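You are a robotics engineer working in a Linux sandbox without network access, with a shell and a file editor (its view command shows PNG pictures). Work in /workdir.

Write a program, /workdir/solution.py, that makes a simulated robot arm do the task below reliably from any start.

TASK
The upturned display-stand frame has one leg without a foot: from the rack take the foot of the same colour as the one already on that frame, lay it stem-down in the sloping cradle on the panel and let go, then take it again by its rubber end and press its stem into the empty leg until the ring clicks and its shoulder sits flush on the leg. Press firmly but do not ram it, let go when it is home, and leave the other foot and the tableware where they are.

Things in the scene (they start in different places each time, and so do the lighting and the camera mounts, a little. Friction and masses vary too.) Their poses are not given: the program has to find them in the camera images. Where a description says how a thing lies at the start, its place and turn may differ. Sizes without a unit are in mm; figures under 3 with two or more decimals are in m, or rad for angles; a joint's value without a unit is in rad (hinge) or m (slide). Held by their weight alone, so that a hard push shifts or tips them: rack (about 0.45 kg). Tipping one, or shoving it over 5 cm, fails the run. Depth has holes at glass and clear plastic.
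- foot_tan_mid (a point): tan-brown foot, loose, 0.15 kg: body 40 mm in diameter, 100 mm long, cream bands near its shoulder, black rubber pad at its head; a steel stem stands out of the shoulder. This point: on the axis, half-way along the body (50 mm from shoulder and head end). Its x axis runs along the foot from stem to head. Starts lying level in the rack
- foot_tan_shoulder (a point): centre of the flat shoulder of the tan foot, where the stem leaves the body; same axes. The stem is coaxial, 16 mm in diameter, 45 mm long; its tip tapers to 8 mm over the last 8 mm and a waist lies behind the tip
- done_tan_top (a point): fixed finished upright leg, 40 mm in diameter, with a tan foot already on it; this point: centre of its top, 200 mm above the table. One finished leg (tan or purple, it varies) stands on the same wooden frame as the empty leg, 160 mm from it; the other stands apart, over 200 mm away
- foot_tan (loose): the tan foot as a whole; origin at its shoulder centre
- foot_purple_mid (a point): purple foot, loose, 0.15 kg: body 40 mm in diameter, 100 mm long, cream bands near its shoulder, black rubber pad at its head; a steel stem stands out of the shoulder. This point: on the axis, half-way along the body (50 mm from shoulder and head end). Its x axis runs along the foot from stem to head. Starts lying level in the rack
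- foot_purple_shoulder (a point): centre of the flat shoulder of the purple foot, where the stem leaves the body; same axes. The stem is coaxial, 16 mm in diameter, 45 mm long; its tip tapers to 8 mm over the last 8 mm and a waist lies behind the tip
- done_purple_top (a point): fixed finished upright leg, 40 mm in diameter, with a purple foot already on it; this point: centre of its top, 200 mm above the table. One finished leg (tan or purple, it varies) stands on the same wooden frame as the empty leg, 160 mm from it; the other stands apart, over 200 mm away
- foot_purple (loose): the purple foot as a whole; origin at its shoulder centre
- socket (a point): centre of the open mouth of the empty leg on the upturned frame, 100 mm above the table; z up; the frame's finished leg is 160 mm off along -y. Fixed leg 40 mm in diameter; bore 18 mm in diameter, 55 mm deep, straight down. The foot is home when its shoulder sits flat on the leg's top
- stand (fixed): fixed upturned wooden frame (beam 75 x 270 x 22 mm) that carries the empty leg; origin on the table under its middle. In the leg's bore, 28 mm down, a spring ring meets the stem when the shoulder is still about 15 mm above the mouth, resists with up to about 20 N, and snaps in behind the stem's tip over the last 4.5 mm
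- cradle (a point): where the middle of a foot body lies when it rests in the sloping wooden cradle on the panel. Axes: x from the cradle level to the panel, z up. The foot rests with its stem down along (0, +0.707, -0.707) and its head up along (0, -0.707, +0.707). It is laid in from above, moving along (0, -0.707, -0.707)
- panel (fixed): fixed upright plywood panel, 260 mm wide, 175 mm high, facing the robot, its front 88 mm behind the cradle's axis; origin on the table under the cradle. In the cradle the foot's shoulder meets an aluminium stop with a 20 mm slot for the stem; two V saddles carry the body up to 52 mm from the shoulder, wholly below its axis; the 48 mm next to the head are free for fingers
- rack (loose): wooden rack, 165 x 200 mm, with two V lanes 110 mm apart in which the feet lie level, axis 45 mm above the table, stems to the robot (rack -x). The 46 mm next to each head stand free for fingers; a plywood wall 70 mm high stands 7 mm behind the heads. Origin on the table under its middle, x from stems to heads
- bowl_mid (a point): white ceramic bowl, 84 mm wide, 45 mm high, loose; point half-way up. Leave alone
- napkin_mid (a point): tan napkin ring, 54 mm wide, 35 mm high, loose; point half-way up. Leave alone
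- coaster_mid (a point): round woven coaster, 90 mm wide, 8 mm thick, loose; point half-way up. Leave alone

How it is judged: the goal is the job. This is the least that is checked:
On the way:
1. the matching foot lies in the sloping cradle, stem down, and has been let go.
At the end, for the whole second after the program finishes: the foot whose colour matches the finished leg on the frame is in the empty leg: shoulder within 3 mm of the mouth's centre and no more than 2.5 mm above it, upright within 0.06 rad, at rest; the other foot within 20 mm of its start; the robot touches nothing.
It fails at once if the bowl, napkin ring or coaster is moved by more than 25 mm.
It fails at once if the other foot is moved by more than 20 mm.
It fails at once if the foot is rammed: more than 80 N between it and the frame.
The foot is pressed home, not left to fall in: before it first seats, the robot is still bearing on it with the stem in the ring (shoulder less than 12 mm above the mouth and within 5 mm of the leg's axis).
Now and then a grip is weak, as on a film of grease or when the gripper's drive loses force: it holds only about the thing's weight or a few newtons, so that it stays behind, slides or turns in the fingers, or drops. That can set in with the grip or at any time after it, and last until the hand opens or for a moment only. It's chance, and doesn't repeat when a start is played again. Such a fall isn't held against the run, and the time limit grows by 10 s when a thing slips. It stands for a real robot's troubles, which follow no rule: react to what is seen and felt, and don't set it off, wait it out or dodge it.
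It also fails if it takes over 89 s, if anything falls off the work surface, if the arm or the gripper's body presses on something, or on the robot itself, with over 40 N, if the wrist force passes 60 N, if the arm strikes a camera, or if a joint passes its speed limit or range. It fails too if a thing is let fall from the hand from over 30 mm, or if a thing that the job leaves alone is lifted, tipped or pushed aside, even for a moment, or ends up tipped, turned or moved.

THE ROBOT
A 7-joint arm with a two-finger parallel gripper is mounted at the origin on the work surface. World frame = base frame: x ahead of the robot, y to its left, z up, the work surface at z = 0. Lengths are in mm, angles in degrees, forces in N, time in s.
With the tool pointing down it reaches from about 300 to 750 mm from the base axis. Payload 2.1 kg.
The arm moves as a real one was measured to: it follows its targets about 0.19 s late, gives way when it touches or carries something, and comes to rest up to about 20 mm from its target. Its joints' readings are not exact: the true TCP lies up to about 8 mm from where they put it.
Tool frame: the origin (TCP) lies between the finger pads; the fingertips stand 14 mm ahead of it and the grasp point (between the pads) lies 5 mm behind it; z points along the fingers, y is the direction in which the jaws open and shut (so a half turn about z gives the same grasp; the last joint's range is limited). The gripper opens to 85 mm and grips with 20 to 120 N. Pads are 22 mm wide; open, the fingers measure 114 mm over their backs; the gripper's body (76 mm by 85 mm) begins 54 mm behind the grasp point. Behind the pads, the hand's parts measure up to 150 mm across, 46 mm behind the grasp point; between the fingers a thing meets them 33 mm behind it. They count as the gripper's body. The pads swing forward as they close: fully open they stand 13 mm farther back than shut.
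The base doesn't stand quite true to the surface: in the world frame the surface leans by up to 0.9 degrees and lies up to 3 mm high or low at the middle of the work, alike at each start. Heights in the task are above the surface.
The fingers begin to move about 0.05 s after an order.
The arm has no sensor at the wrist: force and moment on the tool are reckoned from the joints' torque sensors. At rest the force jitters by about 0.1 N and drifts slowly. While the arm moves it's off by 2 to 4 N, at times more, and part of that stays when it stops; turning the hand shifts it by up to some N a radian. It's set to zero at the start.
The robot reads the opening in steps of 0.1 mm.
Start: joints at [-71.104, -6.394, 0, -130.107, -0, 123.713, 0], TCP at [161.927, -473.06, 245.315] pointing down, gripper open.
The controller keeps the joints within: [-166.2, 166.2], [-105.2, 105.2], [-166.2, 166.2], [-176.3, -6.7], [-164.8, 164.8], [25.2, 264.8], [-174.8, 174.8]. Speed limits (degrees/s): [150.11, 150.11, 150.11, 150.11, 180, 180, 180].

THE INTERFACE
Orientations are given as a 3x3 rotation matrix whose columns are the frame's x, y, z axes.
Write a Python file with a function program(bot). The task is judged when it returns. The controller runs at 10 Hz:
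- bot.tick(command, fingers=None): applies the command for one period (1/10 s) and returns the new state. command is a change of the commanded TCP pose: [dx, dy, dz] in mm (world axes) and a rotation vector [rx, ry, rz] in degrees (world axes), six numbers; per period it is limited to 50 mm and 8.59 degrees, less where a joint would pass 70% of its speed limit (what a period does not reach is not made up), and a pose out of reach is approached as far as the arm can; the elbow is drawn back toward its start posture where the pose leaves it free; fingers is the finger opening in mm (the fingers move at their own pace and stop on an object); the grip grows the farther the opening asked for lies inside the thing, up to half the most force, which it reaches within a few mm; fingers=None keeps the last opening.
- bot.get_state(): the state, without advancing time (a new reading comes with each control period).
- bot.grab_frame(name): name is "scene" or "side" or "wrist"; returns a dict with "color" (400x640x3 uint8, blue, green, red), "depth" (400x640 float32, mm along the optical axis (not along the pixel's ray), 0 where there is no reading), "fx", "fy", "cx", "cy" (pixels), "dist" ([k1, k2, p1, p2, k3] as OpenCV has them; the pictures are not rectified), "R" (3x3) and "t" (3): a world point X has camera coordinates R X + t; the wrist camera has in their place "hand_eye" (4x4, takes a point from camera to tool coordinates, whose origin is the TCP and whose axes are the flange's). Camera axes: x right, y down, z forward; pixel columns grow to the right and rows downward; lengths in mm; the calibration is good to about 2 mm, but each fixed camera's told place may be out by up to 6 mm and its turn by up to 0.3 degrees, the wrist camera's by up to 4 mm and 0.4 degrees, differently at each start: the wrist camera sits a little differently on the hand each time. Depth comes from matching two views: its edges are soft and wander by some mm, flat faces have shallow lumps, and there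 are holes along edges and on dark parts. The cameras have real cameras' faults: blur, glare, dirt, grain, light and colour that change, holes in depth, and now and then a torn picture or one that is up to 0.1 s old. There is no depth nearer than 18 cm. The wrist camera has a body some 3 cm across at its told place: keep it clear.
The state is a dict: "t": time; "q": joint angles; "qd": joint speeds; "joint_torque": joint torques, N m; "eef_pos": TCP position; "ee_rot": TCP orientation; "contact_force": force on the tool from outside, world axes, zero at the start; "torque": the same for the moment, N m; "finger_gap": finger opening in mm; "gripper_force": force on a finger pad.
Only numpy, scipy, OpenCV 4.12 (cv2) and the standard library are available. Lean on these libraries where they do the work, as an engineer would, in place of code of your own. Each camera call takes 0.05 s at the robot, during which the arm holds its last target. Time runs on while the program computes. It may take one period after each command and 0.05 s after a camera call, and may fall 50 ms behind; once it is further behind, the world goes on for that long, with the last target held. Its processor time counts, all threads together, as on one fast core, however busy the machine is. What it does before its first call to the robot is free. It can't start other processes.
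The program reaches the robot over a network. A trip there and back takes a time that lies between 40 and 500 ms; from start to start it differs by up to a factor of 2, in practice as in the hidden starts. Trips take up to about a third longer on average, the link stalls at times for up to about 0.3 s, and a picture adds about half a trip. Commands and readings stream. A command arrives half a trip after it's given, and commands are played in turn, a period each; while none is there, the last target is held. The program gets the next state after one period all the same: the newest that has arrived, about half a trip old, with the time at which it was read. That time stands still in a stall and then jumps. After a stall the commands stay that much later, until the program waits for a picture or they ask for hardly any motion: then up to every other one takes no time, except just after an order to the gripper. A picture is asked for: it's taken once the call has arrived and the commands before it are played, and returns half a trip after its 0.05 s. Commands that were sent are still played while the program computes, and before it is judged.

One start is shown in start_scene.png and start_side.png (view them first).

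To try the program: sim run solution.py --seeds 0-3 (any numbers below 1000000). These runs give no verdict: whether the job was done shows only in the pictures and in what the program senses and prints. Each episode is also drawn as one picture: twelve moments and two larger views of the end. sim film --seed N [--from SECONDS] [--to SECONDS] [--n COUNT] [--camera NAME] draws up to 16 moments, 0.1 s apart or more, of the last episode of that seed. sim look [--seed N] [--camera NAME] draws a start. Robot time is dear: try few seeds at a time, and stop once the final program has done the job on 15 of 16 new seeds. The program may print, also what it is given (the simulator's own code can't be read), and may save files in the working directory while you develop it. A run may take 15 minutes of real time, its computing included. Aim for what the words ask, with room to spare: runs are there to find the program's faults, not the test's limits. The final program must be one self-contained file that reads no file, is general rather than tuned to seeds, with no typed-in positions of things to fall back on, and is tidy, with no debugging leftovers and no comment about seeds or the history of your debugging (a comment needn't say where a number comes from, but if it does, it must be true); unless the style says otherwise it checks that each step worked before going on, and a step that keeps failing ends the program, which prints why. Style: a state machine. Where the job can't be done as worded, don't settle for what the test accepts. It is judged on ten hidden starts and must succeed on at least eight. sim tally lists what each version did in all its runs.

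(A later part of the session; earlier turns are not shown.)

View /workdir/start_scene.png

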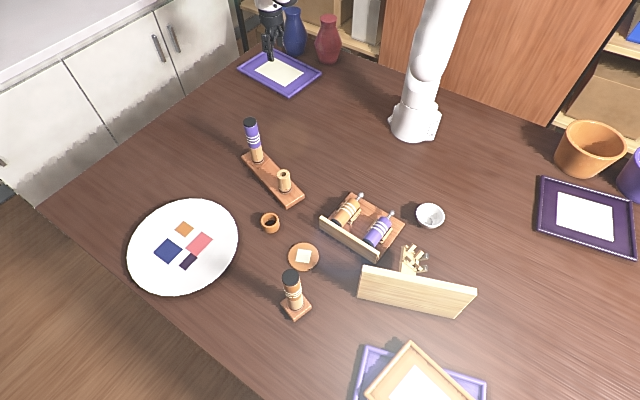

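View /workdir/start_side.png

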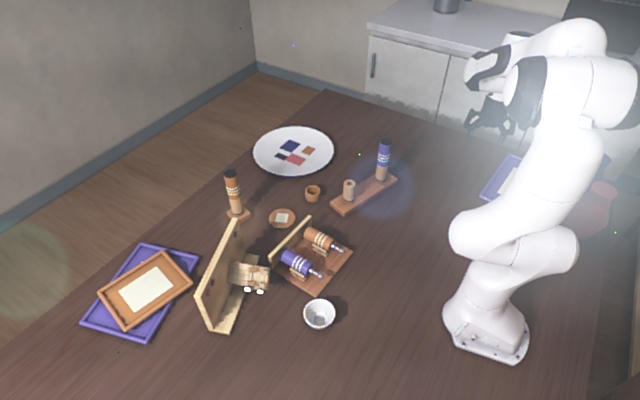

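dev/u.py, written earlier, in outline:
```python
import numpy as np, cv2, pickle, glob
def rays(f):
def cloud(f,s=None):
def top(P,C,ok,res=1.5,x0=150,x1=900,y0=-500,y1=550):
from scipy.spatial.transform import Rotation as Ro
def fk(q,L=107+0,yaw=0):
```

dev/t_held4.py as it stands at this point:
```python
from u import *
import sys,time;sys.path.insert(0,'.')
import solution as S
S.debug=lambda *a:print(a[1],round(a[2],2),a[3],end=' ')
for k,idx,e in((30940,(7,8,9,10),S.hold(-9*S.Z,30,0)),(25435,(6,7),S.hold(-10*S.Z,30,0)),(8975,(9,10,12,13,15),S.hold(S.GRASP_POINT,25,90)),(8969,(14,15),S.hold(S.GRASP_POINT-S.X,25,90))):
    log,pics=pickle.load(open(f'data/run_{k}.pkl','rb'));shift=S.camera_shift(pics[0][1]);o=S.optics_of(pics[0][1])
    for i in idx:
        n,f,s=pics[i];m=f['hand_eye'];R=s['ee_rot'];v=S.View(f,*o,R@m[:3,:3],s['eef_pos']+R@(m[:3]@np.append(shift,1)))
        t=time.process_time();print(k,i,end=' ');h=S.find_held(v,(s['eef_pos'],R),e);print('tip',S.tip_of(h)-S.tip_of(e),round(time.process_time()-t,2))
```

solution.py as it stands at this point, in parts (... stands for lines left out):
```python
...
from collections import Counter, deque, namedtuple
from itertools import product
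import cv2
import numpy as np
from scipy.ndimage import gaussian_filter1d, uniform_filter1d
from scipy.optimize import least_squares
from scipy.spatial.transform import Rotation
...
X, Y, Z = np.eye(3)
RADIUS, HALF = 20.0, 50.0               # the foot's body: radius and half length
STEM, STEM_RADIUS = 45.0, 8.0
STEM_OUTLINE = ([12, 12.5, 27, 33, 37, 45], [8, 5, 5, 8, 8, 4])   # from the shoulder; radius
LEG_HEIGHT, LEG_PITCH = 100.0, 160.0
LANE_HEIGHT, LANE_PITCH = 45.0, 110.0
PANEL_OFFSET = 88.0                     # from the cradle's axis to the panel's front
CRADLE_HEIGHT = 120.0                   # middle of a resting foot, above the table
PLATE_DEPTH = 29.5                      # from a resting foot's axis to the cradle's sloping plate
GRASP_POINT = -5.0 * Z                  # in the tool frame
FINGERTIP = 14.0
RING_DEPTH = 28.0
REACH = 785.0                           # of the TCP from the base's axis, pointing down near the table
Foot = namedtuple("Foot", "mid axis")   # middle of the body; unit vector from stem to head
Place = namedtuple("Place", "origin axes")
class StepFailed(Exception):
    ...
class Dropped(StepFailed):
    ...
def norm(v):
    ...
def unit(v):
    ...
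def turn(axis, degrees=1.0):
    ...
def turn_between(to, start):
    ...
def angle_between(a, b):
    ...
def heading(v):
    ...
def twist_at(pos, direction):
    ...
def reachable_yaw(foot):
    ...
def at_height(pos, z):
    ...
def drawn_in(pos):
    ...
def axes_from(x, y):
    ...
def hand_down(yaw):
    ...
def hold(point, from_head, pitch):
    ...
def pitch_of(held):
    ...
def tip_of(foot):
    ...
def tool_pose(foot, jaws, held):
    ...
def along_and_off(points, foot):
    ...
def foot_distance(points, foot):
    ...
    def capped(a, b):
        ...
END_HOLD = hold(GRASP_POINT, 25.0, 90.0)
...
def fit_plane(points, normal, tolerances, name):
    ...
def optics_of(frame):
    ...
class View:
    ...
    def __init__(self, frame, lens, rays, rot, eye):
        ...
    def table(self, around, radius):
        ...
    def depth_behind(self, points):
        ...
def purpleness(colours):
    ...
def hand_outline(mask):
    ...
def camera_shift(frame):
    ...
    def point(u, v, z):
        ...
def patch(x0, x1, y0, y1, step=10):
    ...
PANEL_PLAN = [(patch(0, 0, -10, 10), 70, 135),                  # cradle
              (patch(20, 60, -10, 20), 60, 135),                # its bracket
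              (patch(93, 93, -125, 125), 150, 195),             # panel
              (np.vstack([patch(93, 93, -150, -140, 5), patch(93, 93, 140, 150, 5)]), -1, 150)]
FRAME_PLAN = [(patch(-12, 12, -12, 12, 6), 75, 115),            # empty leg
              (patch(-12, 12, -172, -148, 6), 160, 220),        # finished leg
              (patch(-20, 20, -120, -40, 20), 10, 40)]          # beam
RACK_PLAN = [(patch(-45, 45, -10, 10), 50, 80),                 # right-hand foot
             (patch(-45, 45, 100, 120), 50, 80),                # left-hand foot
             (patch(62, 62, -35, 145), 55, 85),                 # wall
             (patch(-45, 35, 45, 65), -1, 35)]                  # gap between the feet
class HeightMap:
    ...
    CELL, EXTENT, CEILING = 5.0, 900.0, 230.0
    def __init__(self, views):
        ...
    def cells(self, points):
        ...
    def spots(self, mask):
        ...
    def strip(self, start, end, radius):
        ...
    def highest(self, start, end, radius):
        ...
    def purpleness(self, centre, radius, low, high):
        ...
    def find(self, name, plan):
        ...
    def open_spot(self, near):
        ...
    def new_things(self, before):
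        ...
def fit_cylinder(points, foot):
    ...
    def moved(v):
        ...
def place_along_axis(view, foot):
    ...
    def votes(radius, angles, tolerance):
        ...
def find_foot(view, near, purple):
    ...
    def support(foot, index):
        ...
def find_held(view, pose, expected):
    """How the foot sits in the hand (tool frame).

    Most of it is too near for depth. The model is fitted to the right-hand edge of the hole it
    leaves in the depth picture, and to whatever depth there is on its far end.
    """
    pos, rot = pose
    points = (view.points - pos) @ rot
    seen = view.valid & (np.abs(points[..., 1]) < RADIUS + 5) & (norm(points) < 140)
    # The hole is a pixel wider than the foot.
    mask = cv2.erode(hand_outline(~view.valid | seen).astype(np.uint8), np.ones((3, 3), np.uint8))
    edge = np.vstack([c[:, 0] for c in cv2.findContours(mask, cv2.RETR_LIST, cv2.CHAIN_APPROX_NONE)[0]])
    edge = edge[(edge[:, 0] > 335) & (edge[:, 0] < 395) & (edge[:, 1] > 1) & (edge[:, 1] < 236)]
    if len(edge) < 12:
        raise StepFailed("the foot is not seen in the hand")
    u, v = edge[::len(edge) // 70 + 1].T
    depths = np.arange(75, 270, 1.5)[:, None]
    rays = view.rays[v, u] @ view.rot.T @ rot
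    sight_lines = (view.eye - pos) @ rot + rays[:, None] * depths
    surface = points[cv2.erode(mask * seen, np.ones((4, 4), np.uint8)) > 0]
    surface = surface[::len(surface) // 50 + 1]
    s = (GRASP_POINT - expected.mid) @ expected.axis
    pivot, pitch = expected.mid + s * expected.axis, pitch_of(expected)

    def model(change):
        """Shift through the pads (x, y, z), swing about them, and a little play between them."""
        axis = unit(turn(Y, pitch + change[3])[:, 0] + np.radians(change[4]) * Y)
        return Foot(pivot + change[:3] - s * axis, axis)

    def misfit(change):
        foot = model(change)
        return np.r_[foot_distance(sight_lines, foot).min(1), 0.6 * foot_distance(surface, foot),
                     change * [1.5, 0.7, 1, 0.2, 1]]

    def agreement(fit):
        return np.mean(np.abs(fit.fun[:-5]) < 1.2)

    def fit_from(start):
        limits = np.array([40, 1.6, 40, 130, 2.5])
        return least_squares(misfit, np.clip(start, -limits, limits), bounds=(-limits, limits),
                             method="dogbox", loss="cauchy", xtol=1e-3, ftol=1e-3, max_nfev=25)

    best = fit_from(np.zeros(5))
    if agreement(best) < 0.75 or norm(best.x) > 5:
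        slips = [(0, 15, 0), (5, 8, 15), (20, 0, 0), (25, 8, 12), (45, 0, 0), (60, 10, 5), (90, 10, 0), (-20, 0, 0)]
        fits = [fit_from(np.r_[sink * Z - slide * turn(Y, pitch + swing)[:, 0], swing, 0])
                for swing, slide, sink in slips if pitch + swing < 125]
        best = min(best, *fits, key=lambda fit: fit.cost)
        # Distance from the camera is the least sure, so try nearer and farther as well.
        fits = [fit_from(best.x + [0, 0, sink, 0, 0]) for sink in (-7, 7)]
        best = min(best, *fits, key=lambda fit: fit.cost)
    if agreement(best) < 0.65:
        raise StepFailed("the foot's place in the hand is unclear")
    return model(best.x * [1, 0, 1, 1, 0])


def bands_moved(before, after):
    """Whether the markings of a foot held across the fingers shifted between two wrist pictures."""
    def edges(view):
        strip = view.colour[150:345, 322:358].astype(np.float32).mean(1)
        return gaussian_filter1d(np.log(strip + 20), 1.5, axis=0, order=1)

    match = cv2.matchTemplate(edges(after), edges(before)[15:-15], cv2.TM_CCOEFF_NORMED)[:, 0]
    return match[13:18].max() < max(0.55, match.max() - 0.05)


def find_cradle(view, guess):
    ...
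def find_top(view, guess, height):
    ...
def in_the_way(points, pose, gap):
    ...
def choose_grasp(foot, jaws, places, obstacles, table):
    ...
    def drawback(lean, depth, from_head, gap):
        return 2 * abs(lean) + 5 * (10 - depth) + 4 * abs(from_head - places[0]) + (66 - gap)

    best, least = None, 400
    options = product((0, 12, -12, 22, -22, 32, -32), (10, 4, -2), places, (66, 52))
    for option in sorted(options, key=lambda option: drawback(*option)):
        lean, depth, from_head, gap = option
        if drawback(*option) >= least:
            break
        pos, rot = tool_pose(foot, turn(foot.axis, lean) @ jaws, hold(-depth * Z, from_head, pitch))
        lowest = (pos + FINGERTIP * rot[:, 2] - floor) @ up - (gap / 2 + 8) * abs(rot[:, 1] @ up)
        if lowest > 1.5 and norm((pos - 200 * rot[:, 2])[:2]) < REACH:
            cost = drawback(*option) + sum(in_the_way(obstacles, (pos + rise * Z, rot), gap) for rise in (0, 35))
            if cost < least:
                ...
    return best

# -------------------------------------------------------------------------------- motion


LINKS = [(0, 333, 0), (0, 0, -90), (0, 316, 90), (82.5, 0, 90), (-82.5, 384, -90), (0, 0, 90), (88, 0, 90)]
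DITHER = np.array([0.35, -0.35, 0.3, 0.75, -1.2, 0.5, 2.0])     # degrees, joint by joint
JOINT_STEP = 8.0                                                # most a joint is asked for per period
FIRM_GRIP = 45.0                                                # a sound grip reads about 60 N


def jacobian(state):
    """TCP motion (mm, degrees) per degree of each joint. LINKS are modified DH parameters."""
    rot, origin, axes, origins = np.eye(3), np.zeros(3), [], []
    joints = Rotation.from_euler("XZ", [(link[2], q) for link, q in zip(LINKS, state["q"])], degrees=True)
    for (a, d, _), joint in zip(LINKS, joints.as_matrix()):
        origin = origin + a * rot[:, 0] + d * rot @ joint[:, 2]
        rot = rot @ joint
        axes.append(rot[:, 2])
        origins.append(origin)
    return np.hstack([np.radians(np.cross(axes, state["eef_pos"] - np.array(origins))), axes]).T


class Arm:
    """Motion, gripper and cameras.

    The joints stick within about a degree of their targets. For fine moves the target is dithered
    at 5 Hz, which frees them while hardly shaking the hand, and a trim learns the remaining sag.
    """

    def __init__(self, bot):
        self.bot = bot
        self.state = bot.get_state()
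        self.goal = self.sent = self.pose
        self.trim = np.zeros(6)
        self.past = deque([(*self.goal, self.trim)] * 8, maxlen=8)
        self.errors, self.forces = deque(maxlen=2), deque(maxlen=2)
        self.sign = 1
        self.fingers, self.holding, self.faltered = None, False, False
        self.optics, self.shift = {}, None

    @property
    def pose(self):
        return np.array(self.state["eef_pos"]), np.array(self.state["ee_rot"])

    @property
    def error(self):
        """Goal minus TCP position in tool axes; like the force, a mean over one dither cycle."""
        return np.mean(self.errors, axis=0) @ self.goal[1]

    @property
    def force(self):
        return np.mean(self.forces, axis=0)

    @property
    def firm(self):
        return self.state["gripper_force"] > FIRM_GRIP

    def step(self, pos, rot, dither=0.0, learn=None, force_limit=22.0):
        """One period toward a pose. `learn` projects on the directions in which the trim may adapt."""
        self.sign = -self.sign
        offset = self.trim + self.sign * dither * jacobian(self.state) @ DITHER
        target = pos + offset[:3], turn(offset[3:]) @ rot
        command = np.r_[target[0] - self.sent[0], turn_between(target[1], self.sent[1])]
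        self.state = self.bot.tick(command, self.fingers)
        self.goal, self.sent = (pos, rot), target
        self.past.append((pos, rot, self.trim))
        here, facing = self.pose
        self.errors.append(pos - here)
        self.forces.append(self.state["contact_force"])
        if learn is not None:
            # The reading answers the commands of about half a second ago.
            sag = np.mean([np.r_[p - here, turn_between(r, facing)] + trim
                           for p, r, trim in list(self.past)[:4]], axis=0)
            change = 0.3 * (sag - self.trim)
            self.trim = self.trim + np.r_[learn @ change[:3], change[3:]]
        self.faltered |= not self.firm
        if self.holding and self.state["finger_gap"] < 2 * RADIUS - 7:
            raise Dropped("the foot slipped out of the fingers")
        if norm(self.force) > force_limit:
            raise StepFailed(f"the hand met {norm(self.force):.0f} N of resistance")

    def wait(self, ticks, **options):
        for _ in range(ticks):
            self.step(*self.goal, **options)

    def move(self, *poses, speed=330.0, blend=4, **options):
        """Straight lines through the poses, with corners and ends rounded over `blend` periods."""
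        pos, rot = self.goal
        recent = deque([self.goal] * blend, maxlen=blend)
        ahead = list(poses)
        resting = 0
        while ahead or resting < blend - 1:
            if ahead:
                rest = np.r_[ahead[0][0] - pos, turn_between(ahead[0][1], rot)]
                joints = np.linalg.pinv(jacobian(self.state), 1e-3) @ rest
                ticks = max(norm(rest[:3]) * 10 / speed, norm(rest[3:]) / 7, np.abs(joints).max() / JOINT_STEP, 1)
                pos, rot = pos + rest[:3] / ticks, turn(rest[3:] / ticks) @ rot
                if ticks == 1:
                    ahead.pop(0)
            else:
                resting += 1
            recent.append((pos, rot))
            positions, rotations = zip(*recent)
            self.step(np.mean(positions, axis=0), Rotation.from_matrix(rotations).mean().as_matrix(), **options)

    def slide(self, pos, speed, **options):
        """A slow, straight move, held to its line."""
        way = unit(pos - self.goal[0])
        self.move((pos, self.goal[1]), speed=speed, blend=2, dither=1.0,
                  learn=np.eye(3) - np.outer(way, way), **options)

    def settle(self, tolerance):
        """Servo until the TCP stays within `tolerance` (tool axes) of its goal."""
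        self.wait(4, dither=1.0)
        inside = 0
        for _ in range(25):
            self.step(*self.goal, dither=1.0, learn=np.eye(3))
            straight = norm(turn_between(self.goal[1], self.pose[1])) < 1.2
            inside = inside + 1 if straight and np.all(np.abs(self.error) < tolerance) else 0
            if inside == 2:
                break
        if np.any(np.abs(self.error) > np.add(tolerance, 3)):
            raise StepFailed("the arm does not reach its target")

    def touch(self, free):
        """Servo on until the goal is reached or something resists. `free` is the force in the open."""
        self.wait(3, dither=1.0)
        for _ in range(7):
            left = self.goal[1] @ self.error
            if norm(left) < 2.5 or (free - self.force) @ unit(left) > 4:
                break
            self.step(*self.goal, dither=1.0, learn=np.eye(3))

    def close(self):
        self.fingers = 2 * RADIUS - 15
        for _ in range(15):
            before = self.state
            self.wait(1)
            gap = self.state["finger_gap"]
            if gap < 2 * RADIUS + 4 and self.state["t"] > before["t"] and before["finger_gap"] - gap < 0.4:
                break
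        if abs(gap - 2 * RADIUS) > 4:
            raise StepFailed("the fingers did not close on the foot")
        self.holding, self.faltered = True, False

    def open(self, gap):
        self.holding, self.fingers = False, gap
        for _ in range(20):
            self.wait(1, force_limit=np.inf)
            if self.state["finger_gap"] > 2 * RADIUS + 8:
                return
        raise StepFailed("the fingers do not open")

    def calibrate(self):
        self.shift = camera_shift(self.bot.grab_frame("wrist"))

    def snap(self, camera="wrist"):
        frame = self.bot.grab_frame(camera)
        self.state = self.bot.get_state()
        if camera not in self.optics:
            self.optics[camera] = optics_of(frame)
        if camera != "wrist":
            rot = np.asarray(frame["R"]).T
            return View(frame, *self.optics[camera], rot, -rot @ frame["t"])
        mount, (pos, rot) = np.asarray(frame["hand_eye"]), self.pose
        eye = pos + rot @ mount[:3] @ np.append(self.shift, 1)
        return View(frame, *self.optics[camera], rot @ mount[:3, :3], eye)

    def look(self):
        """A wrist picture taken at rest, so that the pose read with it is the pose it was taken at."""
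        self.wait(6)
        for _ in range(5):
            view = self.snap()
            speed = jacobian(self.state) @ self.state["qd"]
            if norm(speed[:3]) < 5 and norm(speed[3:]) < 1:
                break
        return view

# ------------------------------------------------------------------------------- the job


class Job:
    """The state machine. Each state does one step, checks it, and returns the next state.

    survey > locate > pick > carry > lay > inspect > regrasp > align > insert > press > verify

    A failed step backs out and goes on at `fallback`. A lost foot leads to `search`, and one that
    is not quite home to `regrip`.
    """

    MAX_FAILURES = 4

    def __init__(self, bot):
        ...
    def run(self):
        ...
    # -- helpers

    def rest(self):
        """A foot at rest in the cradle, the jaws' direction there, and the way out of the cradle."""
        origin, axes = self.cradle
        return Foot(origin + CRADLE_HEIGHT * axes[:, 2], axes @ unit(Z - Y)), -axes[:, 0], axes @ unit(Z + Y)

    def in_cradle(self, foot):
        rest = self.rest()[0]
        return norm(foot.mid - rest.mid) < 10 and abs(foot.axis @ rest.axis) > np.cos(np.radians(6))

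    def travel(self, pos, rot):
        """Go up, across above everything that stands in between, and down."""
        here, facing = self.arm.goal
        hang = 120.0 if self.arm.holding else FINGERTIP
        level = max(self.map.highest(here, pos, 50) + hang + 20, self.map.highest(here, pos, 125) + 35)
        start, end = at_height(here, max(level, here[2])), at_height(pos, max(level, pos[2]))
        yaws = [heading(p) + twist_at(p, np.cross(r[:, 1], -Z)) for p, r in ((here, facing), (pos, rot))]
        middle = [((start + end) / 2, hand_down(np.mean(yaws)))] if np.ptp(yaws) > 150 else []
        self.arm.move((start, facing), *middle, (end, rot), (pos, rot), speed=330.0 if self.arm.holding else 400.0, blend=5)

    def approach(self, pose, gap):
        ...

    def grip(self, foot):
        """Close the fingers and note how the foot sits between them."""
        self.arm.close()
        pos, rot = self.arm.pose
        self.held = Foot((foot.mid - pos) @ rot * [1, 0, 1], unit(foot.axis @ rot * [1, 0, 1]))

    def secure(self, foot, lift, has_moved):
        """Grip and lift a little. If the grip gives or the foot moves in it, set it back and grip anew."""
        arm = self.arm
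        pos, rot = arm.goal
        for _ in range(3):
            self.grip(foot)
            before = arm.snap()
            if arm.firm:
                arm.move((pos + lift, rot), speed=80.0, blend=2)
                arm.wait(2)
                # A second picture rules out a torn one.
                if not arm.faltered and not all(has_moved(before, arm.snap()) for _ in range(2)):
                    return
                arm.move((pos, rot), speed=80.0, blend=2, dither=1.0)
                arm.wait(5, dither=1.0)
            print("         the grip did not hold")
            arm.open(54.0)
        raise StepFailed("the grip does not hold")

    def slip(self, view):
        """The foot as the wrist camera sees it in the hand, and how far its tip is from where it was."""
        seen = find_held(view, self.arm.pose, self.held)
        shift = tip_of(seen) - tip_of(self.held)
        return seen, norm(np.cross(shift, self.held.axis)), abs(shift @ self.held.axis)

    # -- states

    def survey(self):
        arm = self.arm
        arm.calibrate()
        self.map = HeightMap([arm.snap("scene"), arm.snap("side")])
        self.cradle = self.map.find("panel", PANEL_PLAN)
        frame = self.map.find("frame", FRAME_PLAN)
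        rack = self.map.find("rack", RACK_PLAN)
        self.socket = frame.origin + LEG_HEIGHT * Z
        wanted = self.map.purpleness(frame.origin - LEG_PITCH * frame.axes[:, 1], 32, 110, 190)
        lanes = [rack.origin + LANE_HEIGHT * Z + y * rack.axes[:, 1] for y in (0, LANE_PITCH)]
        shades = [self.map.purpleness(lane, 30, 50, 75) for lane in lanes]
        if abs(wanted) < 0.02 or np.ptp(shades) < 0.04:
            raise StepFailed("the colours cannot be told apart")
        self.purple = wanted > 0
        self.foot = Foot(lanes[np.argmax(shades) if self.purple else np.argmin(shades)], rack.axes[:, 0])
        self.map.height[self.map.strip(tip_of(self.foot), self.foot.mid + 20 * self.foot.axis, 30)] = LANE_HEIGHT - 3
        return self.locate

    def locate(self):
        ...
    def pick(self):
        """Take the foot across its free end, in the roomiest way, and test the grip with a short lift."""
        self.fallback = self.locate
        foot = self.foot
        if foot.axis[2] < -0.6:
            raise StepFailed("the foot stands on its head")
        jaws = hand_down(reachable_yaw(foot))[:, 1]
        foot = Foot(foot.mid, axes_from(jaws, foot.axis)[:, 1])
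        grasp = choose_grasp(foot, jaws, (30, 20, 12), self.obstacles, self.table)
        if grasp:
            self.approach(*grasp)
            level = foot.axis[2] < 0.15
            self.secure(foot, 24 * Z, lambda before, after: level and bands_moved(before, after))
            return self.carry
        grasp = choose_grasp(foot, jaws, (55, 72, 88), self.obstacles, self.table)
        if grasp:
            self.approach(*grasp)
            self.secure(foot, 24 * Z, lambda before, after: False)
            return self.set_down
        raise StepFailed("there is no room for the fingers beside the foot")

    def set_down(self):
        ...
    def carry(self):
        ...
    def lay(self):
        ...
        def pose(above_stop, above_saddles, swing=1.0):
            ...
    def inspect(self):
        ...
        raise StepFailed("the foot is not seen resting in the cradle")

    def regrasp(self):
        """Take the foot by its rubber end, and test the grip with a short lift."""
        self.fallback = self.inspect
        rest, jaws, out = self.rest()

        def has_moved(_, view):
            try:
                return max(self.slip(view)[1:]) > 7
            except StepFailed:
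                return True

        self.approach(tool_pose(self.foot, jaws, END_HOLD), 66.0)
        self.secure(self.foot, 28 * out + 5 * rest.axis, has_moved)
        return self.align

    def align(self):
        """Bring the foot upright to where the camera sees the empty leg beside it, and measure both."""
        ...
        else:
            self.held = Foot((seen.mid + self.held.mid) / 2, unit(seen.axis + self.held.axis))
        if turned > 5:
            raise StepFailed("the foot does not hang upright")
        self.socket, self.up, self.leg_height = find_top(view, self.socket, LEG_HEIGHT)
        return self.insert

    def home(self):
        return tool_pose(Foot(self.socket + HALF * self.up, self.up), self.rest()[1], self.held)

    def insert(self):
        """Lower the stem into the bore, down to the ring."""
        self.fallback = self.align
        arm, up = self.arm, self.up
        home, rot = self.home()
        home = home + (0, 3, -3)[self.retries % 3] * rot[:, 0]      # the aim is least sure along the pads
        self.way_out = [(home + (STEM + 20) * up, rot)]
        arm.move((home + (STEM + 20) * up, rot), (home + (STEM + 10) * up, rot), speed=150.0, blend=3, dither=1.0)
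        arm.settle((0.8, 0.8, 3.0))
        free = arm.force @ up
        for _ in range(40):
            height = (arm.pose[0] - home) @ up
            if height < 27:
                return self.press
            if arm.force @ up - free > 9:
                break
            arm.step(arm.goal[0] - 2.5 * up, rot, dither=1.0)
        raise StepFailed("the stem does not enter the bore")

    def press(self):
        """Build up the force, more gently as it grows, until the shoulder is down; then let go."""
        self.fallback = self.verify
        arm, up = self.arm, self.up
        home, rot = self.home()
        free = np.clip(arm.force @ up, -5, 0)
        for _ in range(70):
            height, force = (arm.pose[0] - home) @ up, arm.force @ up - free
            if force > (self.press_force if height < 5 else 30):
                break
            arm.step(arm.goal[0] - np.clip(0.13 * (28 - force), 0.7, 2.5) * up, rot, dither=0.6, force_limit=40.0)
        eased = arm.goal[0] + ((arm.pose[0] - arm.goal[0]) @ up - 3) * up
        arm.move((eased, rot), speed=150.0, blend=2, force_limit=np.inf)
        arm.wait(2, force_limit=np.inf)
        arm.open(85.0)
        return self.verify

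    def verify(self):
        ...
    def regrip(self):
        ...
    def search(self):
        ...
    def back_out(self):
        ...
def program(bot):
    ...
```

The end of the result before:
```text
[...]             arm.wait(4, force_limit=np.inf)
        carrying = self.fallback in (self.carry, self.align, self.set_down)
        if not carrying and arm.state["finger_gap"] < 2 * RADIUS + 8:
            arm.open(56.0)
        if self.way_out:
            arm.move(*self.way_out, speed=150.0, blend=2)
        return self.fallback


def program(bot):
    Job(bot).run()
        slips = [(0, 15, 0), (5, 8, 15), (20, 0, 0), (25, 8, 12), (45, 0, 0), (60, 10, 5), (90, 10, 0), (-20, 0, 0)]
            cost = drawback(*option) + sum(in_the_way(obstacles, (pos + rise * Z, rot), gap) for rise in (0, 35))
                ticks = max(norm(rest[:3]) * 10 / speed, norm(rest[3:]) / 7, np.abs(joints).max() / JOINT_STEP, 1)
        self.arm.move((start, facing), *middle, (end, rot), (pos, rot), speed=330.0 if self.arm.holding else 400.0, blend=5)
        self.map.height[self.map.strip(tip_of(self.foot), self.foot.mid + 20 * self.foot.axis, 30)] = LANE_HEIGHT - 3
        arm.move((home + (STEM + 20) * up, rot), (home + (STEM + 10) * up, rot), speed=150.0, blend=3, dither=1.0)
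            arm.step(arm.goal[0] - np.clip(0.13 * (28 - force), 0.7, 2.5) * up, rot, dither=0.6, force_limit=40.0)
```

```bash
cd /workdir; cat > dev/t_bands.py <<'E'
from u import *
from scipy.ndimage import gaussian_filter1d
def bm(a,b,rows,cols):
    def edges(c): return gaussian_filter1d(np.log(c[rows[0]:rows[1],cols[0]:cols[1]].astype(np.float32).mean(1)+20),1.5,axis=0,order=1)
    m=cv2.matchTemplate(edges(b),edges(a)[15:-15],cv2.TM_CCOEFF_NORMED)[:,0]
    return '%.2f %.2f %+d'%(m[13:18].max(),m.max(),m.argmax()-15)
def show(t,a,b): print(t,*[bm(a,b,r,c) for r,c in(((150,345),(322,358)),((185,255),(322,342)),((185,285),(322,342)))],sep=' | ')
for fn in sorted(glob.glob('data/run_*.pkl')):
    log,pics=pickle.load(open(fn,'rb'))
    P=[p for p in pics if p[0]=='wrist' and p[2]['finger_gap']<41 and p[2]['ee_rot'][1,2]>.5 and p[2]['eef_pos'][2]<175]
    for a,b in zip(P,P[1:]):
        if b[2]['eef_pos'][2]-a[2]['eef_pos'][2]>10: show(fn,a[1]['color'],b[1]['color'])
log,pics=pickle.load(open('data/run_8975.pkl','rb'))
for i in(9,12): show('slip',pics[15][1]['color'],pics[i][1]['color'])
E
python3 dev/t_bands.py
```

```text
data/run_11380.pkl | 0.99 0.99 +0 | 1.00 1.00 +0 | 1.00 1.00 +0
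data/run_11383.pkl | 0.93 0.93 +0 | 1.00 1.00 +0 | 0.98 0.98 +0
data/run_11383.pkl | 0.95 0.95 +0 | 1.00 1.00 +0 | 1.00 1.00 +0
data/run_11384.pkl | 0.97 0.97 +0 | 1.00 1.00 +0 | 1.00 1.00 +0
data/run_11389.pkl | 0.83 0.83 +0 | 1.00 1.00 +0 | 0.99 0.99 +0
data/run_14243.pkl | 0.77 0.77 -2 | 1.00 1.00 +0 | 1.00 1.00 +0
data/run_14248.pkl | 0.95 0.95 +0 | 1.00 1.00 +0 | 1.00 1.00 +0
data/run_14249.pkl | 0.99 0.99 +0 | 1.00 1.00 +0 | 1.00 1.00 +0
data/run_16130.pkl | 0.99 0.99 +0 | 1.00 1.00 +0 | 1.00 1.00 +0
data/run_16365.pkl | 0.83 0.83 +0 | 1.00 1.00 +0 | 1.00 1.00 +0
data/run_16395.pkl | 0.96 0.96 +0 | 1.00 1.00 +0 | 1.00 1.00 +0
data/run_16398.pkl | 0.79 0.79 -1 | 1.00 1.00 +0 | 1.00 1.00 +0
data/run_17772.pkl | 0.79 0.79 -1 | 1.00 1.00 +0 | 0.98 0.98 +0
data/run_17775.pkl | 0.77 0.77 +0 | 1.00 1.00 +0 | 0.99 0.99 +0
data/run_17776.pkl | 0.98 0.98 +0 | 1.00 1.00 +0 | 1.00 1.00 +0
data/run_17778.pkl | 0.82 0.82 -1 | 1.00 1.00 +0 | 1.00 1.00 +0
data/run_24347.pkl | 0.89 0.89 +0 | 1.00 1.00 +0 | 0.98 0.98 +0
data/run_25433.pkl | 0.98 0.98 +0 | 1.00 1.00 +0 | 1.00 1.00 +0
data/run_25435.pkl | 0.88 0.88 +0 | 0.99 0.99 +0 | 0.99 0.99 +0
data/run_25438.pkl | 0.95 0.95 +0 | 1.00 1.00 +0 | 0.99 0.99 +0
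data/run_25438.pkl | 0.97 0.97 +0 | 1.00 1.00 +0 | 1.00 1.00 +0
data/run_30938.pkl | 0.79 0.79 +0 | 1.00 1.00 +0 | 1.00 1.00 +0
data/run_30943.pkl | 0.86 0.86 +0 | 1.00 1.00 +0 | 1.00 1.00 +0
data/run_4918.pkl | 0.87 0.87 +0 | 1.00 1.00 +0 | 1.00 1.00 +0
data/run_4920.pkl | 0.99 0.99 +0 | 1.00 1.00 +0 | 1.00 1.00 +0
data/run_4922.pkl | 0.97 0.97 +0 | 1.00 1.00 +0 | 1.00 1.00 +0
data/run_4925.pkl | 0.90 0.90 +0 | 1.00 1.00 +0 | 0.98 0.98 +0
data/run_7602.pkl | 0.91 0.91 +0 | 1.00 1.00 +0 | 1.00 1.00 +0
slip | 0.82 0.82 +2 | 0.13 0.88 +6 | 0.82 0.82 +1
slip | 0.39 0.54 -12 | -0.04 0.09 +13 | 0.29 0.61 -13
```

```bash
cd /workdir; python3 - <<'E'
s=open('solution.py').read()
def rep(a,b):
    global s
    assert s.count(a)==1,(s.count(a),a)
    s=s.replace(a,b)
def between(a,b,new):
    global s
    i=s.index(a);j=s.index(b,i)
    s=s[:i]+new+s[j:]
rep('''def bands_moved(before, after):
    """Whether the markings of a foot held across the fingers shifted between two wrist pictures."""''','''# Where the wrist camera sees the bands of a foot held across the fingers, and of one held by its end.
BANDS_ACROSS, BANDS_END_ON = np.s_[150:345, 322:358], np.s_[185:255, 322:342]


def bands_moved(before, after, window):
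    """Whether the held foot's markings shifted between two wrist pictures."""''')
rep("view.colour[150:345, 322:358]","view.colour[window]")
between("    def secure(","    def slip(",'''    def secure(self, foot, lift, bands):
        """Grip and lift a little. If the grip gives or the foot moves in it, set it back and grip anew.

        `bands` is where the wrist camera can watch the foot; with None only the pad force tells.
        """
        arm = self.arm
        pos, rot = arm.goal
        for _ in range(3):
            self.grip(foot)
            before = arm.snap() if bands else None
            if arm.firm:
                arm.move((pos + lift, rot), speed=80.0, blend=2)
                arm.wait(2)
                # It counts as moved if two pictures say so, as one may be torn.
                if not (arm.faltered or bands and all(bands_moved(before, arm.snap(), bands) for _ in range(2))):
                    return
                arm.move((pos, rot), speed=80.0, blend=2, dither=1.0)
                arm.wait(5, dither=1.0)
            print("         the grip did not hold")
            arm.open(54.0)
        raise StepFailed("the grip does not hold")

''')
rep('''            level = foot.axis[2] < 0.15
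            self.secure(foot, 24 * Z, lambda before, after: level and bands_moved(before, after))
''','''            self.secure(foot, 24 * Z, BANDS_ACROSS if foot.axis[2] < 0.15 else None)
''')
rep("lambda before, after: False","None")
between("\n        def has_moved(_, view)","        self.approach(tool_pose(self.foot, jaws, END_HOLD), 66.0)","")
rep("5 * rest.axis, has_moved)","5 * rest.axis, BANDS_END_ON)")
rep('''        """The foot as the wrist camera sees it in the hand, and how far its tip is from where it was."""''',
    '''        """The foot as seen in the hand, and how far its tip has swung aside and slid lengthwise."""''')
rep('''        slips = [(0, 15, 0), (5, 8, 15), (20, 0, 0), (25, 8, 12), (45, 0, 0), (60, 10, 5), (90, 10, 0), (-20, 0, 0)]
''','''        slips = [(0, 15, 0), (5, 8, 15), (20, 0, 0), (25, 8, 12),
                 (45, 0, 0), (60, 10, 5), (90, 10, 0), (-20, 0, 0)]
''')
rep('''            cost = drawback(*option) + sum(in_the_way(obstacles, (pos + rise * Z, rot), gap) for rise in (0, 35))
''','''            crowding = sum(in_the_way(obstacles, (pos + rise * Z, rot), gap) for rise in (0, 35))
            cost = drawback(*option) + crowding
''')
rep('''                ticks = max(norm(rest[:3]) * 10 / speed, norm(rest[3:]) / 7, np.abs(joints).max() / JOINT_STEP, 1)
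''','''                ticks = max(1, norm(rest[:3]) / (speed * PERIOD), norm(rest[3:]) / TURN_STEP,
                            np.abs(joints).max() / JOINT_STEP)
''')
between("JOINT_STEP = 8.0","FIRM_GRIP",'''PERIOD = 0.1
TURN_STEP, JOINT_STEP = 7.0, 8.0                                # most the hand or a joint turns in a period
''')
rep('''        self.arm.move((start, facing), *middle, (end, rot), (pos, rot), speed=330.0 if self.arm.holding else 400.0, blend=5)
''','''        speed = 330.0 if self.arm.holding else 400.0
        self.arm.move((start, facing), *middle, (end, rot), (pos, rot), speed=speed, blend=5)
''')
rep('''        yaws = [heading(p)''','''        # A wide turn must go the way round that the last joint allows.
        yaws = [heading(p)''')
rep('''        self.map.height[self.map.strip(tip_of(self.foot), self.foot.mid + 20 * self.foot.axis, 30)] = LANE_HEIGHT - 3
''','''        # Take the foot off the map, so that it shows as new should it fall back into its lane.
        lane = self.map.strip(tip_of(self.foot), self.foot.mid + 20 * self.foot.axis, 30)
        self.map.height[lane] = LANE_HEIGHT - 3
''')
rep('''        arm.move((home + (STEM + 20) * up, rot), (home + (STEM + 10) * up, rot), speed=150.0, blend=3, dither=1.0)
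''','''        arm.move(*self.way_out, (home + (STEM + 10) * up, rot), speed=150.0, blend=3, dither=1.0)
''')
rep('''            arm.step(arm.goal[0] - np.clip(0.13 * (28 - force), 0.7, 2.5) * up, rot, dither=0.6, force_limit=40.0)
''','''            feed = np.clip(0.13 * (28 - force), 0.7, 2.5)
            arm.step(arm.goal[0] - feed * up, rot, dither=0.6, force_limit=40.0)
''')
rep('''    A failed step backs out and goes on at `fallback`. A lost foot leads to `search`, and one that
    is not quite home to `regrip`.''','''    A failed step goes through `back_out` to its `fallback`. A lost foot leads to `search`, one that
    has fallen where its head is hemmed in to `set_down`, and one that is not quite home to `regrip`.''')
rep('''    def home(self):
        return tool_pose(Foot(self.socket + HALF * self.up, self.up), self.rest()[1], self.held)

''','')
rep('''    def in_cradle(''','''    def home(self):
        """The TCP pose at which the held foot's shoulder sits on the leg."""
        return tool_pose(Foot(self.socket + HALF * self.up, self.up), self.rest()[1], self.held)

    def in_cradle(''')
rep('''    def survey(self):
''','''    def survey(self):
        """Calibrate the wrist camera, find the fixtures roughly, and choose the foot by its colour."""
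''')
open('solution.py','w').write(s)
E
python3 -m pyflakes solution.py 2>/dev/null; python3 -c "import solution"; grep -n "debug\|seed" solution.py; sed -n '/^def find_held/,/^class Job/p' solution.py; sim run solution.py --seeds 1000-1007
```

```text
def find_held(view, pose, expected):
    """How the foot sits in the hand (tool frame).

    Most of it is too near for depth. The model is fitted to the right-hand edge of the hole it
    leaves in the depth picture, and to whatever depth there is on its far end.
    """
    pos, rot = pose
    points = (view.points - pos) @ rot
    seen = view.valid & (np.abs(points[..., 1]) < RADIUS + 5) & (norm(points) < 140)
    # The hole is a pixel wider than the foot.
    mask = cv2.erode(hand_outline(~view.valid | seen).astype(np.uint8), np.ones((3, 3), np.uint8))
    edge = np.vstack([c[:, 0] for c in cv2.findContours(mask, cv2.RETR_LIST, cv2.CHAIN_APPROX_NONE)[0]])
    edge = edge[(edge[:, 0] > 335) & (edge[:, 0] < 395) & (edge[:, 1] > 1) & (edge[:, 1] < 236)]
    if len(edge) < 12:
        raise StepFailed("the foot is not seen in the hand")
    u, v = edge[::len(edge) // 70 + 1].T
    depths = np.arange(75, 270, 1.5)[:, None]
    rays = view.rays[v, u] @ view.rot.T @ rot
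    sight_lines = (view.eye - pos) @ rot + rays[:, None] * depths
    surface = points[cv2.erode(mask * seen, np.ones((4, 4), np.uint8)) > 0]
    surface = surface[::len(surface) // 50 + 1]
    s = (GRASP_POINT - expected.mid) @ expected.axis
    pivot, pitch = expected.mid + s * expected.axis, pitch_of(expected)

    def model(change):
        """Shift through the pads (x, y, z), swing about them, and a little play between them."""
        axis = unit(turn(Y, pitch + change[3])[:, 0] + np.radians(change[4]) * Y)
        return Foot(pivot + change[:3] - s * axis, axis)

    def misfit(change):
        foot = model(change)
        return np.r_[foot_distance(sight_lines, foot).min(1), 0.6 * foot_distance(surface, foot),
                     change * [1.5, 0.7, 1, 0.2, 1]]

    def agreement(fit):
        return np.mean(np.abs(fit.fun[:-5]) < 1.2)

    def fit_from(start):
        limits = np.array([40, 1.6, 40, 130, 2.5])
        return least_squares(misfit, np.clip(start, -limits, limits), bounds=(-limits, limits),
                             method="dogbox", loss="cauchy", xtol=1e-3, ftol=1e-3, max_nfev=25)

    best = fit_from(np.zeros(5))
    if agreement(best) < 0.75 or norm(best.x) > 5:
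        slips = [(0, 15, 0), (5, 8, 15), (20, 0, 0), (25, 8, 12),
                 (45, 0, 0), (60, 10, 5), (90, 10, 0), (-20, 0, 0)]
        fits = [fit_from(np.r_[sink * Z - slide * turn(Y, pitch + swing)[:, 0], swing, 0])
                for swing, slide, sink in slips if pitch + swing < 125]
        best = min(best, *fits, key=lambda fit: fit.cost)
        # Distance from the camera is the least sure, so try nearer and farther as well.
        fits = [fit_from(best.x + [0, 0, sink, 0, 0]) for sink in (-7, 7)]
        best = min(best, *fits, key=lambda fit: fit.cost)
    if agreement(best) < 0.65:
        raise StepFailed("the foot's place in the hand is unclear")
    return model(best.x * [1, 0, 1, 1, 0])


# Where the wrist camera sees the bands of a foot held across the fingers, and of one held by its end.
BANDS_ACROSS, BANDS_END_ON = np.s_[150:345, 322:358], np.s_[185:255, 322:342]


def bands_moved(before, after, window):
    """Whether the held foot's markings shifted between two wrist pictures."""
    def edges(view):
        strip = view.colour[window].astype(np.float32).mean(1)
        return gaussian_filter1d(np.log(strip + 20), 1.5, axis=0, order=1)

    match = cv2.matchTemplate(edges(after), edges(before)[15:-15], cv2.TM_CCOEFF_NORMED)[:, 0]
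    return match[13:18].max() < max(0.55, match.max() - 0.05)


def find_cradle(view, guess):
    """The panel's frame, from three planes: the table, the panel's front and the sloping plate."""
    floor, up = view.table(guess.origin, 350)
    p = view.points[view.valid]
    p = p[norm(p - guess.origin - CRADLE_HEIGHT * Z) < 200]
    height = (p - floor) @ up
    x, y, _ = ((p - guess.origin) @ guess.axes).T
    face = p[(np.abs(x - PANEL_OFFSET) < 25) & (np.abs(y) < 115) & (height > 30) & (height < 165)]
    wall, inward = fit_plane(face, guess.axes[:, 0], (10, 4, 2, 2), "panel")
    axes = axes_from(up, inward)[:, [1, 2, 0]]
    origin = guess.origin + ((floor - guess.origin) @ up) * up
    origin = origin + ((wall - origin) @ axes[:, 0] - PANEL_OFFSET) * axes[:, 0]
    x, y, z = ((p - origin) @ axes).T
    plate = (x > 35) & (x < 78) & (np.abs(y) < 55) & (z > 68) & (z < 95)
    offsets = (y + z - CRADLE_HEIGHT + PLATE_DEPTH * np.sqrt(2))[plate]
    if len(offsets) < 100 or np.mean(np.abs(offsets - np.median(offsets)) < 2.5) < 0.6:
        raise StepFailed("the cradle's plate is not in view")
    return Place(origin + np.median(offsets) * axes[:, 1], axes)


def find_top(view, guess, height):
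    """Centre of an upright leg's or foot's round top, the table's normal, and the top's height."""
    floor, up = view.table(guess, 300)
    h = (view.points - floor) @ up
    near = view.valid & (norm(view.points[..., :2] - guess[:2]) < 55)
    high = h[near & (h > height - 10) & (h < height + 30)]
    if len(high) < 200:
        raise StepFailed("the top is not in view")
    level = np.median(high[high > np.percentile(high, 90) - 4])
    v, u = np.nonzero(near & (np.abs(h - level) < 4))
    hull = cv2.convexHull(np.column_stack([u, v]).astype(np.int32))
    disc = cv2.fillConvexPoly(np.zeros(h.shape, np.uint8), hull, 1)
    u, v = cv2.findContours(disc, cv2.RETR_EXTERNAL, cv2.CHAIN_APPROX_NONE)[0][0][:, 0].T
    # Depth wears away right-hand edges more than left-hand ones, which moves the disc 0.7 px.
    rays = (view.rays[v, u] + 0.7 / view.lens[0, 0] * X) @ view.rot.T
    rim = view.eye + rays * ((level + (floor - view.eye) @ up) / (rays @ up))[:, None]
    fit = least_squares(lambda c: norm(rim[:, :2] - c[:2]) - c[2], np.append(rim[:, :2].mean(0), RADIUS),
                        loss="cauchy", f_scale=0.7)
    if abs(fit.x[2] - RADIUS) > 2.5 or np.median(np.abs(fit.fun)) > 0.9:
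        raise StepFailed("the top does not look round")
    return np.append(fit.x[:2], rim[:, 2].mean()), up, level


def in_the_way(points, pose, gap):
    """How many of the points the open hand would sweep through on its way in to `pose`."""
    x, y, z = ((points - pose[0]) @ pose[1]).T
    across, wide = np.abs(x), np.abs(y)
    fingers = (across < 12) & (wide < gap / 2 + 15) & (z < FINGERTIP)
    links = (across < 22) & (wide < (gap / 3 + 54) * np.interp(z, (-45, -15), (1, 0.6))) & (z < -28)
    body = (across < 48) & (wide < 50) & (z < -52)
    camera = (np.abs(x + 80) < 25) & (wide < 30) & (z < -105)
    return int((fingers | links | body | camera).sum())


def choose_grasp(foot, jaws, places, obstacles, table):
    """TCP pose and opening for a grasp across the foot at one of `places` from its head, or None.

    An upright, deep grasp at the first place is best; it leans, rises or narrows where room is short.
    """
    pitch = max(np.degrees(np.arcsin(foot.axis[2])), 0)
    floor, up = table

    def drawback(lean, depth, from_head, gap):
        return 2 * abs(lean) + 5 * (10 - depth) + 4 * abs(from_head - places[0]) + (66 - gap)

    best, least = None, 400
    options = product((0, 12, -12, 22, -22, 32, -32), (10, 4, -2), places, (66, 52))
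    for option in sorted(options, key=lambda option: drawback(*option)):
        lean, depth, from_head, gap = option
        if drawback(*option) >= least:
            break
        pos, rot = tool_pose(foot, turn(foot.axis, lean) @ jaws, hold(-depth * Z, from_head, pitch))
        lowest = (pos + FINGERTIP * rot[:, 2] - floor) @ up - (gap / 2 + 8) * abs(rot[:, 1] @ up)
        if lowest > 1.5 and norm((pos - 200 * rot[:, 2])[:2]) < REACH:
            crowding = sum(in_the_way(obstacles, (pos + rise * Z, rot), gap) for rise in (0, 35))
            cost = drawback(*option) + crowding
            if cost < least:
                best, least = ((pos, rot), gap), cost
    return best

# -------------------------------------------------------------------------------- motion


LINKS = [(0, 333, 0), (0, 0, -90), (0, 316, 90), (82.5, 0, 90), (-82.5, 384, -90), (0, 0, 90), (88, 0, 90)]
DITHER = np.array([0.35, -0.35, 0.3, 0.75, -1.2, 0.5, 2.0])     # degrees, joint by joint
PERIOD = 0.1
TURN_STEP, JOINT_STEP = 7.0, 8.0                                # most the hand or a joint turns in a period
FIRM_GRIP = 45.0                                                # a sound grip reads about 60 N


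def jacobian(state):
    """TCP motion (mm, degrees) per degree of each joint. LINKS are modified DH parameters."""
    rot, origin, axes, origins = np.eye(3), np.zeros(3), [], []
    joints = Rotation.from_euler("XZ", [(link[2], q) for link, q in zip(LINKS, state["q"])], degrees=True)
    for (a, d, _), joint in zip(LINKS, joints.as_matrix()):
        origin = origin + a * rot[:, 0] + d * rot @ joint[:, 2]
        rot = rot @ joint
        axes.append(rot[:, 2])
        origins.append(origin)
    return np.hstack([np.radians(np.cross(axes, state["eef_pos"] - np.array(origins))), axes]).T


class Arm:
    """Motion, gripper and cameras.

    The joints stick within about a degree of their targets. For fine moves the target is dithered
    at 5 Hz, which frees them while hardly shaking the hand, and a trim learns the remaining sag.
    """

    def __init__(self, bot):
        self.bot = bot
        self.state = bot.get_state()
        self.goal = self.sent = self.pose
        self.trim = np.zeros(6)
        self.past = deque([(*self.goal, self.trim)] * 8, maxlen=8)
        self.errors, self.forces = deque(maxlen=2), deque(maxlen=2)
        self.sign = 1
        self.fingers, self.holding, self.faltered = None, False, False
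        self.optics, self.shift = {}, None

    @property
    def pose(self):
        return np.array(self.state["eef_pos"]), np.array(self.state["ee_rot"])

    @property
    def error(self):
        """Goal minus TCP position in tool axes; like the force, a mean over one dither cycle."""
        return np.mean(self.errors, axis=0) @ self.goal[1]

    @property
    def force(self):
        return np.mean(self.forces, axis=0)

    @property
    def firm(self):
        return self.state["gripper_force"] > FIRM_GRIP

    def step(self, pos, rot, dither=0.0, learn=None, force_limit=22.0):
        """One period toward a pose. `learn` projects on the directions in which the trim may adapt."""
        self.sign = -self.sign
        offset = self.trim + self.sign * dither * jacobian(self.state) @ DITHER
        target = pos + offset[:3], turn(offset[3:]) @ rot
        command = np.r_[target[0] - self.sent[0], turn_between(target[1], self.sent[1])]
        self.state = self.bot.tick(command, self.fingers)
        self.goal, self.sent = (pos, rot), target
        self.past.append((pos, rot, self.trim))
        here, facing = self.pose
        self.errors.append(pos - here)
        self.forces.append(self.state["contact_force"])
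        if learn is not None:
            # The reading answers the commands of about half a second ago.
            sag = np.mean([np.r_[p - here, turn_between(r, facing)] + trim
                           for p, r, trim in list(self.past)[:4]], axis=0)
            change = 0.3 * (sag - self.trim)
            self.trim = self.trim + np.r_[learn @ change[:3], change[3:]]
        self.faltered |= not self.firm
        if self.holding and self.state["finger_gap"] < 2 * RADIUS - 7:
            raise Dropped("the foot slipped out of the fingers")
        if norm(self.force) > force_limit:
            raise StepFailed(f"the hand met {norm(self.force):.0f} N of resistance")

    def wait(self, ticks, **options):
        for _ in range(ticks):
            self.step(*self.goal, **options)

    def move(self, *poses, speed=330.0, blend=4, **options):
        """Straight lines through the poses, with corners and ends rounded over `blend` periods."""
        pos, rot = self.goal
        recent = deque([self.goal] * blend, maxlen=blend)
        ahead = list(poses)
        resting = 0
        while ahead or resting < blend - 1:
            if ahead:
                rest = np.r_[ahead[0][0] - pos, turn_between(ahead[0][1], rot)]
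                joints = np.linalg.pinv(jacobian(self.state), 1e-3) @ rest
                ticks = max(1, norm(rest[:3]) / (speed * PERIOD), norm(rest[3:]) / TURN_STEP,
                            np.abs(joints).max() / JOINT_STEP)
                pos, rot = pos + rest[:3] / ticks, turn(rest[3:] / ticks) @ rot
                if ticks == 1:
                    ahead.pop(0)
            else:
                resting += 1
            recent.append((pos, rot))
            positions, rotations = zip(*recent)
            self.step(np.mean(positions, axis=0), Rotation.from_matrix(rotations).mean().as_matrix(), **options)

    def slide(self, pos, speed, **options):
        """A slow, straight move, held to its line."""
        way = unit(pos - self.goal[0])
        self.move((pos, self.goal[1]), speed=speed, blend=2, dither=1.0,
                  learn=np.eye(3) - np.outer(way, way), **options)

    def settle(self, tolerance):
        """Servo until the TCP stays within `tolerance` (tool axes) of its goal."""
        self.wait(4, dither=1.0)
        inside = 0
        for _ in range(25):
            self.step(*self.goal, dither=1.0, learn=np.eye(3))
            straight = norm(turn_between(self.goal[1], self.pose[1])) < 1.2
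            inside = inside + 1 if straight and np.all(np.abs(self.error) < tolerance) else 0
            if inside == 2:
                break
        if np.any(np.abs(self.error) > np.add(tolerance, 3)):
            raise StepFailed("the arm does not reach its target")

    def touch(self, free):
        """Servo on until the goal is reached or something resists. `free` is the force in the open."""
        self.wait(3, dither=1.0)
        for _ in range(7):
            left = self.goal[1] @ self.error
            if norm(left) < 2.5 or (free - self.force) @ unit(left) > 4:
                break
            self.step(*self.goal, dither=1.0, learn=np.eye(3))

    def close(self):
        self.fingers = 2 * RADIUS - 15
        for _ in range(15):
            before = self.state
            self.wait(1)
            gap = self.state["finger_gap"]
            if gap < 2 * RADIUS + 4 and self.state["t"] > before["t"] and before["finger_gap"] - gap < 0.4:
                break
        if abs(gap - 2 * RADIUS) > 4:
            raise StepFailed("the fingers did not close on the foot")
        self.holding, self.faltered = True, False

    def open(self, gap):
        self.holding, self.fingers = False, gap
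        for _ in range(20):
            self.wait(1, force_limit=np.inf)
            if self.state["finger_gap"] > 2 * RADIUS + 8:
                return
        raise StepFailed("the fingers do not open")

    def calibrate(self):
        self.shift = camera_shift(self.bot.grab_frame("wrist"))

    def snap(self, camera="wrist"):
        frame = self.bot.grab_frame(camera)
        self.state = self.bot.get_state()
        if camera not in self.optics:
            self.optics[camera] = optics_of(frame)
        if camera != "wrist":
            rot = np.asarray(frame["R"]).T
            return View(frame, *self.optics[camera], rot, -rot @ frame["t"])
        mount, (pos, rot) = np.asarray(frame["hand_eye"]), self.pose
        eye = pos + rot @ mount[:3] @ np.append(self.shift, 1)
        return View(frame, *self.optics[camera], rot @ mount[:3, :3], eye)

    def look(self):
        """A wrist picture taken at rest, so that the pose read with it is the pose it was taken at."""
        self.wait(6)
        for _ in range(5):
            view = self.snap()
            speed = jacobian(self.state) @ self.state["qd"]
            if norm(speed[:3]) < 5 and norm(speed[3:]) < 1:
                break
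        return view

# ------------------------------------------------------------------------------- the job


class Job:
seed 1000: ran (46.18 s, 1.22 s of it while the program computed)
  peaks (forces smoothed over 0.04 s; joint_speed as a share of its limit): {'wrist_N': 30.04, 'joint_speed': 0.48}
  printed:
      0.0 s  survey
      1.4 s  locate
      5.0 s  pick
     11.3 s  carry
     15.8 s  lay
     21.1 s  inspect
     23.8 s  regrasp
     30.2 s  align
     34.1 s  insert
     38.9 s  press
     42.7 s  verify
             the shoulder is 0.4 mm above the leg
    Done: the foot is home.
seed 1001: ran (50.75 s, 1.14 s of it while the program computed)
  peaks (forces smoothed over 0.04 s; joint_speed as a share of its limit): {'wrist_N': 29.36, 'joint_speed': 0.53}
  printed:
      0.0 s  survey
      1.4 s  locate
      4.7 s  pick
     10.9 s  carry
     15.6 s  lay
     23.5 s  inspect
     26.9 s  regrasp
     34.1 s  align
     38.1 s  insert
     43.2 s  press
     47.0 s  verify
             the shoulder is 0.3 mm above the leg
    Done: the foot is home.
seed 1002: ran (43.53 s, 1.41 s of it while the program computed)
  peaks (forces smoothed over 0.04 s; joint_speed as a share of its limit): {'wrist_N': 28.87, 'joint_speed': 0.5}
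  printed:
      0.0 s  survey
      0.9 s  locate
      4.5 s  pick
     10.5 s  carry
     14.1 s  lay
     19.6 s  inspect
     22.7 s  regrasp
     27.8 s  align
     31.4 s  insert
     36.1 s  press
     39.9 s  verify
             the shoulder is 0.7 mm above the leg
    Done: the foot is home.
seed 1003: ran (52.08 s, 1.04 s of it while the program computed)
  peaks (forces smoothed over 0.04 s; joint_speed as a share of its limit): {'wrist_N': 29.21, 'joint_speed': 0.57}
  printed:
      0.0 s  survey
      1.7 s  locate
      5.3 s  pick
     11.6 s  carry
     15.5 s  lay
     23.4 s  inspect
     26.4 s  regrasp
     35.4 s  align
     39.2 s  insert
     44.4 s  press
     48.2 s  verify
             the shoulder is -0.2 mm above the leg
    Done: the foot is home.
seed 1004: ran (46.6 s, 0.82 s of it while the program computed)
  peaks (forces smoothed over 0.04 s; joint_speed as a share of its limit): {'wrist_N': 25.71, 'joint_speed': 0.54}
  printed:
      0.0 s  survey
      1.4 s  locate
      4.9 s  pick
     10.8 s  carry
     15.1 s  lay
     22.2 s  inspect
     25.3 s  regrasp
     30.8 s  align
     34.8 s  insert
     39.8 s  press
     43.0 s  verify
             the shoulder is 1.1 mm above the leg
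    Done: the foot is home.
seed 1005: ran (45.16 s, 1.12 s of it while the program computed)
  peaks (forces smoothed over 0.04 s; joint_speed as a share of its limit): {'wrist_N': 28.48, 'joint_speed': 0.6}
  printed:
      0.0 s  survey
      1.2 s  locate
      4.5 s  pick
     10.1 s  carry
     14.0 s  lay
     21.5 s  inspect
     24.2 s  regrasp
     30.0 s  align
     33.7 s  insert
     38.2 s  press
     41.8 s  verify
             the shoulder is 0.1 mm above the leg
    Done: the foot is home.
seed 1006: ran (44.89 s, 1.01 s of it while the program computed)
  peaks (forces smoothed over 0.04 s; joint_speed as a share of its limit): {'wrist_N': 26.99, 'joint_speed': 0.5}
  printed:
      0.0 s  survey
      1.0 s  locate
      4.5 s  pick
      9.6 s  carry
     13.6 s  lay
     20.6 s  inspect
     23.4 s  regrasp
     29.5 s  align
     33.1 s  insert
     37.9 s  press
     41.5 s  verify
             the shoulder is 0.6 mm above the leg
    Done: the foot is home.
seed 1007: ran (48.39 s, 0.62 s of it while the program computed)
  peaks (forces smoothed over 0.04 s; joint_speed as a share of its limit): {'wrist_N': 26.38, 'joint_speed': 0.55}
  printed:
      0.0 s  survey
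      1.3 s  locate
      4.8 s  pick
     10.4 s  carry
     14.2 s  lay
     21.6 s  inspect
     24.8 s  regrasp
     33.0 s  align
     36.5 s  insert
     41.4 s  press
     44.9 s  verify
             the shoulder is 0.0 mm above the leg
    Done: the foot is home.
seed 1000 drawn, picture: /workdir/pics/film_69_1000.png
seed 1001 drawn, picture: /workdir/pics/film_69_1001.png
seed 1002 drawn, picture: /workdir/pics/film_69_1002.png
seed 1003 drawn, picture: /workdir/pics/film_69_1003.png
seed 1004 drawn, picture: /workdir/pics/film_69_1004.png
seed 1005 drawn, picture: /workdir/pics/film_69_1005.png
seed 1006 drawn, picture: /workdir/pics/film_69_1006.png
seed 1007 drawn, picture: /workdir/pics/film_69_1007.png
8 run
```

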